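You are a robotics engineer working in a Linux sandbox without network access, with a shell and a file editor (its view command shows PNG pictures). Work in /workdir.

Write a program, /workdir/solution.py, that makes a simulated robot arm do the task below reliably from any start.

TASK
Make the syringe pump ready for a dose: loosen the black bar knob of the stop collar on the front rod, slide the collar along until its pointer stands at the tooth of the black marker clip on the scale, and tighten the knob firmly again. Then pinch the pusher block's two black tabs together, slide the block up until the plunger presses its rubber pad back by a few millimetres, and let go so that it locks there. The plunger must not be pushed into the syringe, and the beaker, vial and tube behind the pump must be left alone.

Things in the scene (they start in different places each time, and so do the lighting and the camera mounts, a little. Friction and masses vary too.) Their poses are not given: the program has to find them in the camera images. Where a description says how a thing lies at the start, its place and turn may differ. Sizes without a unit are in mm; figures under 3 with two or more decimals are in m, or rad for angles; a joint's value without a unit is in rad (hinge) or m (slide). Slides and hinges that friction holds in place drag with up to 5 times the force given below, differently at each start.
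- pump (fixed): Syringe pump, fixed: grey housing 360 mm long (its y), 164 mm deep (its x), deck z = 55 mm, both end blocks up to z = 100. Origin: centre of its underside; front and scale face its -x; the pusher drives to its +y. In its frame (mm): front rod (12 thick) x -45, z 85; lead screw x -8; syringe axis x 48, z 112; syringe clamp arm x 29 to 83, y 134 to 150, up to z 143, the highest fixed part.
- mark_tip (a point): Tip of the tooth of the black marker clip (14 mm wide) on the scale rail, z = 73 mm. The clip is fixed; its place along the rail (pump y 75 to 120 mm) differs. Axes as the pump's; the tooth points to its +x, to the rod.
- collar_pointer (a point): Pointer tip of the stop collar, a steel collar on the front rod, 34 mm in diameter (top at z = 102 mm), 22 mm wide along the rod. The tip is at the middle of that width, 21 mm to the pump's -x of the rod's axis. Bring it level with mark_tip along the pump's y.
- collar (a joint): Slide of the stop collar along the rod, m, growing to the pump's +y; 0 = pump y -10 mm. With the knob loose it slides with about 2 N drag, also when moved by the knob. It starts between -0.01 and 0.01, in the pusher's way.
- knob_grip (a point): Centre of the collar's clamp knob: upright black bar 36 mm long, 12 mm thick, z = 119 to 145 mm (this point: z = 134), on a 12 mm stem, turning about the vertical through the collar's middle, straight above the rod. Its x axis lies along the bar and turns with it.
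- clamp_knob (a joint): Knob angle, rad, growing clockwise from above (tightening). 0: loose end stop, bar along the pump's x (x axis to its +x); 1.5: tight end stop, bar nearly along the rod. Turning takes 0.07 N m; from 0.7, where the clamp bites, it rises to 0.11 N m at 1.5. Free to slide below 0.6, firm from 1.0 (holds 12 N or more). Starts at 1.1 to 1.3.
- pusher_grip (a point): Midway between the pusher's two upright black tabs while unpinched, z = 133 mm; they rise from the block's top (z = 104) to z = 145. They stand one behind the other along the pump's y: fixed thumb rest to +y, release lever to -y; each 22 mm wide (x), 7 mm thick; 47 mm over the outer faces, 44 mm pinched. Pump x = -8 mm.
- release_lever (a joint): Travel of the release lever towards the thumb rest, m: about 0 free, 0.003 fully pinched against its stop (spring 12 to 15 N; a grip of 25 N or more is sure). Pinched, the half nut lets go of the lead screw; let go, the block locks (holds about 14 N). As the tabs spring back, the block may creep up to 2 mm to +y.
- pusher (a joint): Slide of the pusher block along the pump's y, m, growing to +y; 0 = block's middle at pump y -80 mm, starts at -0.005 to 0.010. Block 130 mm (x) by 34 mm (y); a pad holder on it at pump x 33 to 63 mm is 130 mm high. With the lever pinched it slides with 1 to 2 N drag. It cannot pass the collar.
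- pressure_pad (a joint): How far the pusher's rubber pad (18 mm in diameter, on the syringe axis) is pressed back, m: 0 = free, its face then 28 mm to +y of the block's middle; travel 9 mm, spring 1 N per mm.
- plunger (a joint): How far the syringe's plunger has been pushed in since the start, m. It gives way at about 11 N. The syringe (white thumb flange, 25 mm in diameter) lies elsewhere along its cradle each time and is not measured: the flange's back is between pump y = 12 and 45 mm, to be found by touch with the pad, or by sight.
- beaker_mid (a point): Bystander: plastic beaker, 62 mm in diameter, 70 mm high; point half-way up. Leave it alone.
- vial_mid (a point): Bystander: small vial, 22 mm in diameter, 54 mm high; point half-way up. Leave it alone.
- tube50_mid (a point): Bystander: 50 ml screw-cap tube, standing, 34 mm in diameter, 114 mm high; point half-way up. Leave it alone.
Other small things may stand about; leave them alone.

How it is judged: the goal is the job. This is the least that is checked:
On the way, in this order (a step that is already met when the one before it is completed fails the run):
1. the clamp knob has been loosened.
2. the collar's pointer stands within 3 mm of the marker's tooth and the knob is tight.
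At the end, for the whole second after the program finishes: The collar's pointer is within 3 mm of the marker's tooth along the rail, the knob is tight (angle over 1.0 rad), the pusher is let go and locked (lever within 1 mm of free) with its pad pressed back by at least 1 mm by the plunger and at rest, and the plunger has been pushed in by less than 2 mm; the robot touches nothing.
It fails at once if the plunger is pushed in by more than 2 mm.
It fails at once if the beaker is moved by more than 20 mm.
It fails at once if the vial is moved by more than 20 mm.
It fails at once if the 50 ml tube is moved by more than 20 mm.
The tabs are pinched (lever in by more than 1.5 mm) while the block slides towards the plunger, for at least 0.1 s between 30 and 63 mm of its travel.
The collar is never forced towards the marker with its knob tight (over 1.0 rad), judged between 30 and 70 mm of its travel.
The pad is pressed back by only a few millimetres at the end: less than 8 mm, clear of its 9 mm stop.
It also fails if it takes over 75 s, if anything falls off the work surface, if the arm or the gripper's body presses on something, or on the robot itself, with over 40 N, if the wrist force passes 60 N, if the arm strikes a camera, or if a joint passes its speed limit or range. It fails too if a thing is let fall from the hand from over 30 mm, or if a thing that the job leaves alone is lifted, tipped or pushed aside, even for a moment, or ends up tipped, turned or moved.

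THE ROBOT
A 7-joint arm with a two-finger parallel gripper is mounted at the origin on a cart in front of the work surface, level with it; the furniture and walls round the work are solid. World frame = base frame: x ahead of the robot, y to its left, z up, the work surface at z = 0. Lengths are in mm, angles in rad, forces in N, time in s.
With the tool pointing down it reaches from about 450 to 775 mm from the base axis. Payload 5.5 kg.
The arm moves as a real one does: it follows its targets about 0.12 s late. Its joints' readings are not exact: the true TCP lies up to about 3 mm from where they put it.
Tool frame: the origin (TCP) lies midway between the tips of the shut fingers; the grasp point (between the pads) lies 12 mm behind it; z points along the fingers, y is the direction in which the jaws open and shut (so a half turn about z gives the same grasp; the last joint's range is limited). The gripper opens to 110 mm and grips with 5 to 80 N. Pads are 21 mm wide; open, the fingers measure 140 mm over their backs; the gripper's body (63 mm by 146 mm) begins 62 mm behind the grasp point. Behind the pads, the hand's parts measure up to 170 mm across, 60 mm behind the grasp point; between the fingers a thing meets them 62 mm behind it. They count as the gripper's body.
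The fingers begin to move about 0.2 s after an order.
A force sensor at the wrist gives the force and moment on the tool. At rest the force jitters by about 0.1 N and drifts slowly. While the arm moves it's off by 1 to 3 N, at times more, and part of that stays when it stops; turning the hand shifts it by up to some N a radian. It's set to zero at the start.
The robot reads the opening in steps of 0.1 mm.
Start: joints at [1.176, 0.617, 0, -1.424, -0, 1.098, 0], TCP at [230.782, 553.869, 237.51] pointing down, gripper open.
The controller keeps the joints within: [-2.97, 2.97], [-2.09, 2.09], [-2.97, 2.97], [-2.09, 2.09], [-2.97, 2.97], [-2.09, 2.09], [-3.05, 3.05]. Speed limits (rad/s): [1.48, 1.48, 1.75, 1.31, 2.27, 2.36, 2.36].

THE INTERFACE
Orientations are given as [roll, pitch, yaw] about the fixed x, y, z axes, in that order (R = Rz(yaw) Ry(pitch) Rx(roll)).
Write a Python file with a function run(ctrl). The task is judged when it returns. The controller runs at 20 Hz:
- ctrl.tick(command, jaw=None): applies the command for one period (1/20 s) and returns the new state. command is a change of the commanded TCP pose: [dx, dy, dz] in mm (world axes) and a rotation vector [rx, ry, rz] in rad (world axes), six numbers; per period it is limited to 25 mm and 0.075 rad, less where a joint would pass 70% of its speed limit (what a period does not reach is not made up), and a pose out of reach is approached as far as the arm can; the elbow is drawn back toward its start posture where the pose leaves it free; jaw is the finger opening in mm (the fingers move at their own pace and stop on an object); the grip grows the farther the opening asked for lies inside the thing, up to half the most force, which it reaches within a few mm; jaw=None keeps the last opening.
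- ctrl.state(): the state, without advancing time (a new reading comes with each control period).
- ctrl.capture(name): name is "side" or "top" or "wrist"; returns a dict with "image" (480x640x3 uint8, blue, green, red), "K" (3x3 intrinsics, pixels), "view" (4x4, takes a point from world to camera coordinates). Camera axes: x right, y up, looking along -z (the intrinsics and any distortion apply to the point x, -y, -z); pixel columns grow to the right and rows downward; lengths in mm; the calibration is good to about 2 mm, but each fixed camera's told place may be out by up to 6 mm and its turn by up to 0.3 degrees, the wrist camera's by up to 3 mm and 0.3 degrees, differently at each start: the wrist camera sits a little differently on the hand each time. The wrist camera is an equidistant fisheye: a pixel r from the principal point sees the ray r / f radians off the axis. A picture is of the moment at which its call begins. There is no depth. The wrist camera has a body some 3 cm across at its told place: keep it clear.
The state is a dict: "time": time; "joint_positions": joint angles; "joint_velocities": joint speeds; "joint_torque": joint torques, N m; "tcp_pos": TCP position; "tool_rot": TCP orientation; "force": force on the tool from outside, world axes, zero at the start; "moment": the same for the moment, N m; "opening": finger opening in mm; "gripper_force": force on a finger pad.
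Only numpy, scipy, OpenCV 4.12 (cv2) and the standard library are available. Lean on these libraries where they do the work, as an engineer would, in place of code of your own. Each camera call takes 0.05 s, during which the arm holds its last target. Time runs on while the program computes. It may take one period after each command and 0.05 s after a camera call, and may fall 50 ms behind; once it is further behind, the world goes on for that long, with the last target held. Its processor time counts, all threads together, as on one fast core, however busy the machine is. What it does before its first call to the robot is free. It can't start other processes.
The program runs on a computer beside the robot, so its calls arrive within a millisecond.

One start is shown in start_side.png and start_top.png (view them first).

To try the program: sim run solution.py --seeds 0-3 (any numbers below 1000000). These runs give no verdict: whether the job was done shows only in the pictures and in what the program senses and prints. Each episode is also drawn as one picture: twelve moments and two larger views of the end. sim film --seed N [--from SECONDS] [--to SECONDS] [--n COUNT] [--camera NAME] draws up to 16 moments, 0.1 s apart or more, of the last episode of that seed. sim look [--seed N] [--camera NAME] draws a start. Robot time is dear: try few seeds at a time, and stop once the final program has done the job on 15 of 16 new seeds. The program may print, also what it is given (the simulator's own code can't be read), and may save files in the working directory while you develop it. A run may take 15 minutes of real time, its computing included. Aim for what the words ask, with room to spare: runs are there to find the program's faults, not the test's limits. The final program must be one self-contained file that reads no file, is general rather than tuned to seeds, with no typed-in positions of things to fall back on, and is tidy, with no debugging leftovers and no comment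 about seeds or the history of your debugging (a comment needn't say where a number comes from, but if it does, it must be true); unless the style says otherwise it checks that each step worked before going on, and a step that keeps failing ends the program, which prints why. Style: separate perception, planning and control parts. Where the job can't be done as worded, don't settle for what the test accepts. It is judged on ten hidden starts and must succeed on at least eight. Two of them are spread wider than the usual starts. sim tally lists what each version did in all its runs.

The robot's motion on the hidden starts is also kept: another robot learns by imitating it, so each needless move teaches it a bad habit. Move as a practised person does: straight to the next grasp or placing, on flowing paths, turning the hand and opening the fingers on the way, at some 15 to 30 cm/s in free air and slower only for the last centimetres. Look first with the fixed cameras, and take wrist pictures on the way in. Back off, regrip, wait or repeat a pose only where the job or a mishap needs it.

View /workdir/start_side.png

View /workdir/start_top.png

```bash
cd /workdir; ls -la; sim --help; sim run --help; sim look --help; sim film --help; python3 -c "import cv2,scipy;print(cv2.__version__,scipy.__version__)"; nproc
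```

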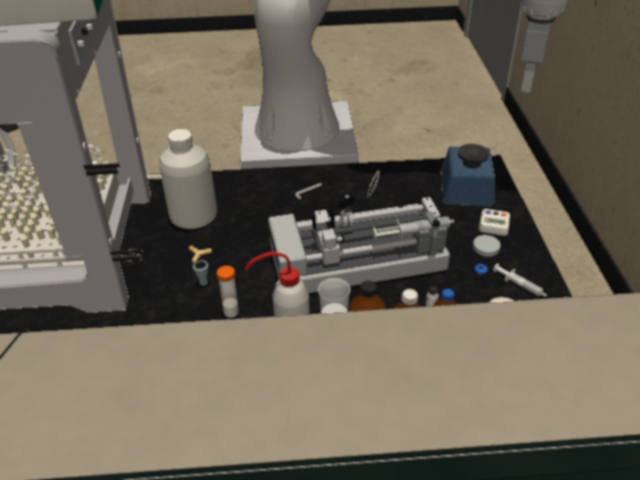

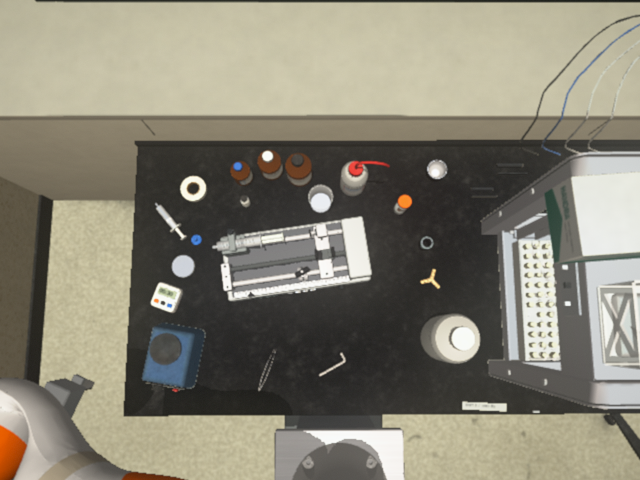

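```text
total 688
drwxr-xr-x  3 agent agent   4096 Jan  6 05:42 .
drwxr-xr-x 23 root  root    4096 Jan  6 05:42 ..
drwxr-xr-x  2 agent agent   4096 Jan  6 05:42 pics
-rw-r--r--  1 agent agent 312395 Jan  1  1970 start_side.png
-rw-r--r--  1 agent agent 375314 Jan  1  1970 start_top.png
usage: sim [-h] {run,look,film,tally} ...

positional arguments:
  {run,look,film,tally}

options:
  -h, --help            show this help message and exit
usage: sim run [-h] [--seeds SEEDS] [--film] program

positional arguments:
  program

options:
  -h, --help     show this help message and exit
  --seeds SEEDS
  --film
usage: sim look [-h] [--seed SEED] [--camera CAMERA]

options:
  -h, --help       show this help message and exit
  --seed SEED
  --camera CAMERA
usage: sim film [-h] [--seed SEED] [--from START] [--to STOP] [--n N]
                [--camera CAMERA]

options:
  -h, --help       show this help message and exit
  --seed SEED
  --from START
  --to STOP
  --n N
  --camera CAMERA
4.12.0 1.16.1
4
```

```bash
cd /workdir; for s in 0 1 2 3; do sim look --seed $s --camera top; done; sim look --seed 0 --camera wrist; sim look --seed 0; ls -la pics; sim tally
```

```text
picture: /workdir/pics/look_1.png
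picture: /workdir/pics/look_2.png
picture: /workdir/pics/look_3.png
picture: /workdir/pics/look_4.png
picture: /workdir/pics/look_5.png
picture: /workdir/pics/look_6.png
total 2168
drwxr-xr-x 2 agent agent   4096 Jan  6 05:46 .
drwxr-xr-x 3 agent agent   4096 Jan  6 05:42 ..
-rw-r--r-- 1 agent agent 389028 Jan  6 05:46 look_1.png
-rw-r--r-- 1 agent agent 392036 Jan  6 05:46 look_2.png
-rw-r--r-- 1 agent agent 394098 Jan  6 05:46 look_3.png
-rw-r--r-- 1 agent agent 385876 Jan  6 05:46 look_4.png
-rw-r--r-- 1 agent agent 334495 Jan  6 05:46 look_5.png
-rw-r--r-- 1 agent agent 304362 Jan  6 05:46 look_6.png
no runs yet
```

```bash
cd /workdir; python3 -c "
import cv2,numpy as np
I=[cv2.imread(f'pics/look_{i}.png') for i in range(1,7)]
print([i.shape for i in I])
cv2.imwrite('m.png',np.vstack([np.hstack(I[0:2]),np.hstack(I[2:4]),np.hstack(I[4:6])]))"
```

View /workdir/m.png

```text
[(480, 640, 3), (480, 640, 3), (480, 640, 3), (480, 640, 3), (480, 640, 3), (480, 640, 3)]
```

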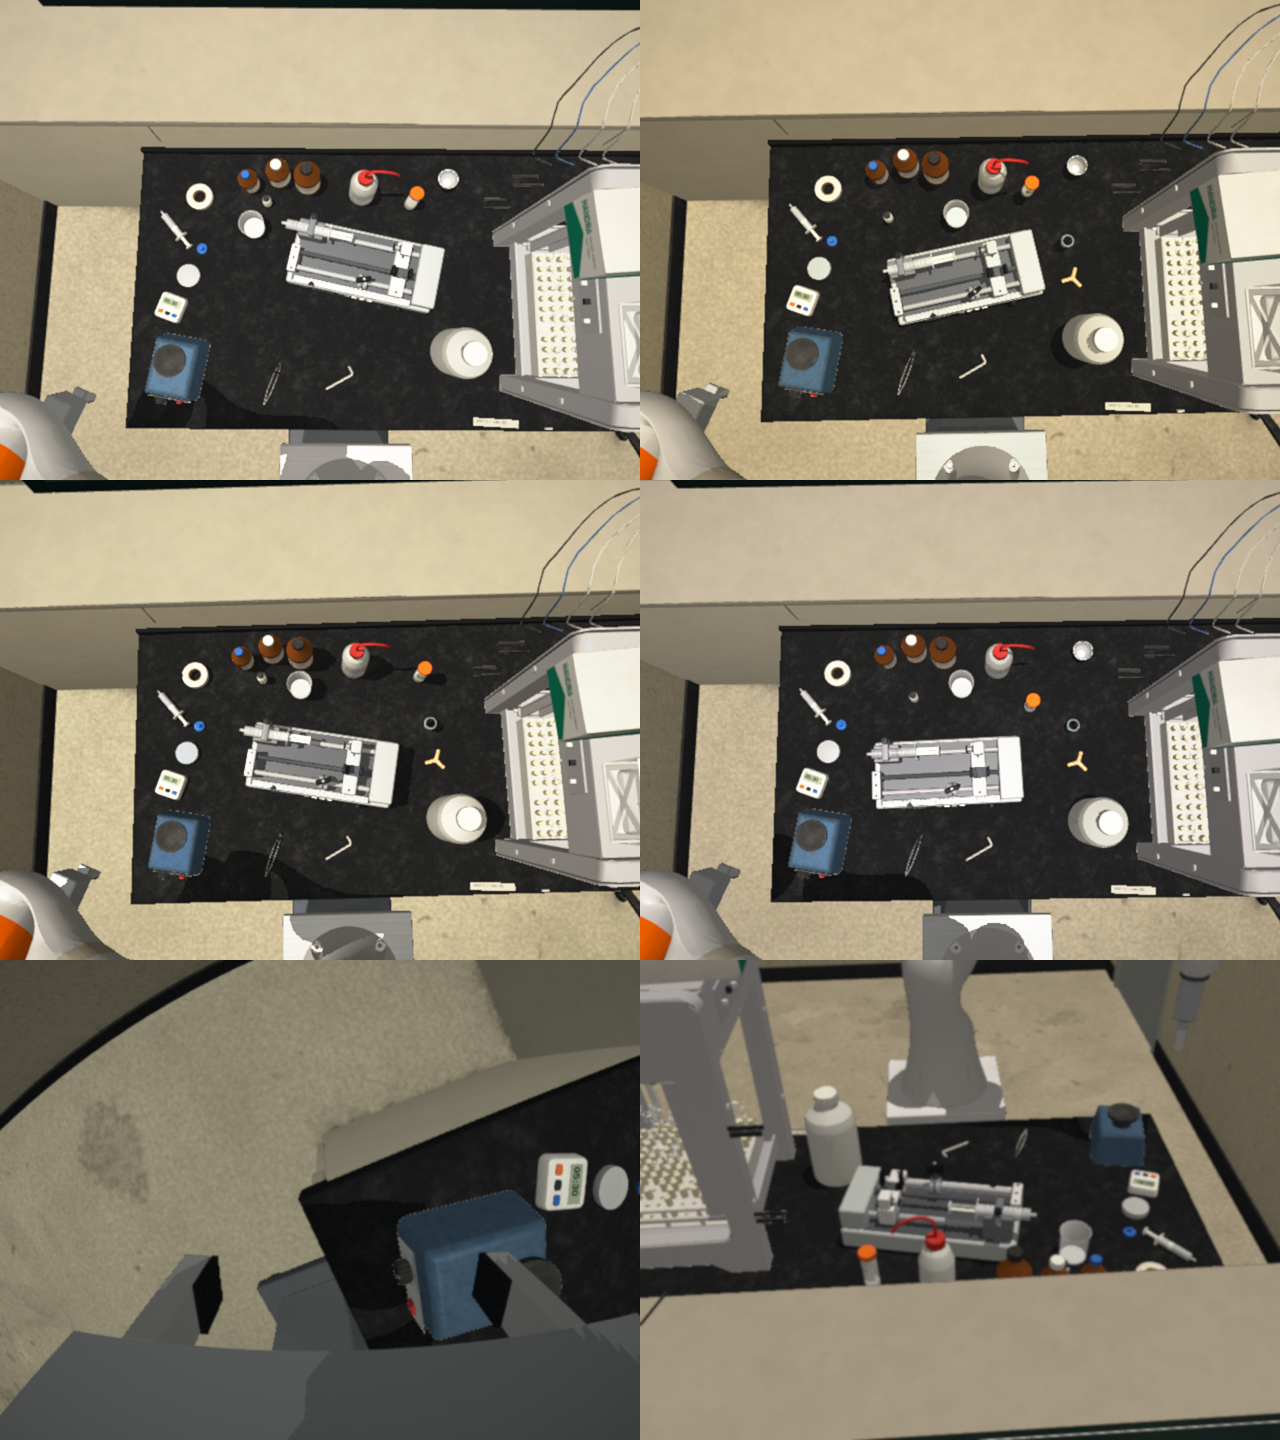

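```bash
cd /workdir; mkdir -p d; cat > p0.py <<'E'
import numpy as np,pickle,time,os
from scipy.spatial.transform import Rotation as Ro
def run(ctrl):
    np.set_printoptions(precision=3,suppress=True)
    s=ctrl.state();print(s)
    c={n:ctrl.capture(n) for n in('top','side','wrist')}
    for n in c: print(n,c[n].keys(),c[n]['K'],np.linalg.inv(c[n]['view']),sep='\n')
    T=np.eye(4);T[:3,:3]=Ro.from_euler('xyz',s['tool_rot']).as_matrix();T[:3,3]=s['tcp_pos']
    print(T);print(np.linalg.inv(T)@np.linalg.inv(c['wrist']['view']))
    pickle.dump(c,open('d/start_%d.pkl'%int(c['top']['image'].sum()),'wb'))
E
sim run p0.py --seeds 0; ls d
```

```text
seed 0: ran (1.45 s)
  peaks (forces smoothed over 0.04 s; joint_speed as a share of its limit): {'wrist_N': 0.03, 'joint_speed': 0.0}
  printed:
    {'time': 0.0, 'joint_positions': array([ 1.176,  0.617,  0.   , -1.424,  0.   ,  1.098,  0.   ]), 'joint_velocities': array([-0.001, -0.   , -0.001,  0.   ,  0.   ,  0.001,  0.   ]), 'joint_torque': array([ -0.008, -60.202,  -0.547,  24.781,  -0.628,  -0.016,   0.004]), 'tcp_pos': array([230.782, 553.874, 237.512]), 'tool_rot': array([ 3.142,  0.002, -1.966]), 'force': array([0., 0., 0.]), 'moment': array([-0.002, -0.001, -0.003]), 'gripper_force': 0.0, 'opening': 110.50200000000001}
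    top
    dict_keys(['image', 'K', 'view'])
    [[548.674   0.    325.008]
     [  0.    548.674 238.097]
     [  0.      0.      1.   ]]
    [[   0.003    0.986   -0.169  422.679]
     [  -1.       0.003    0.002   55.972]
     [   0.002    0.169    0.986 1399.139]
     [   0.       0.       0.       1.   ]]
    side
    dict_keys(['image', 'K', 'view'])
    [[654.372   0.    324.173]
     [  0.    654.372 241.82 ]
     [  0.      0.      1.   ]]
    [[   0.06    -0.66     0.748 1602.987]
     [   0.998    0.048   -0.038  -25.426]
     [  -0.011    0.749    0.662  975.037]
     [   0.       0.       0.       1.   ]]
    wrist
    dict_keys(['image', 'K', 'view'])
    [[371.648   0.    319.528]
     [  0.    371.648 242.592]
     [  0.      0.      1.   ]]
    [[  0.923   0.37    0.107 246.539]
     [ -0.385   0.888   0.252 623.606]
     [ -0.001  -0.274   0.962 374.505]
     [  0.      0.      0.      1.   ]]
    [[ -0.385  -0.923   0.001 230.782]
     [ -0.923   0.385   0.001 553.874]
     [ -0.002   0.     -1.    237.512]
     [  0.      0.      0.      1.   ]]
    [[   0.      -0.961   -0.276  -70.648]
     [  -1.       0.      -0.001   12.277]
     [   0.001    0.276   -0.961 -136.879]
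     [   0.       0.       0.       1.   ]]
1 run
start_119225835.pkl
```

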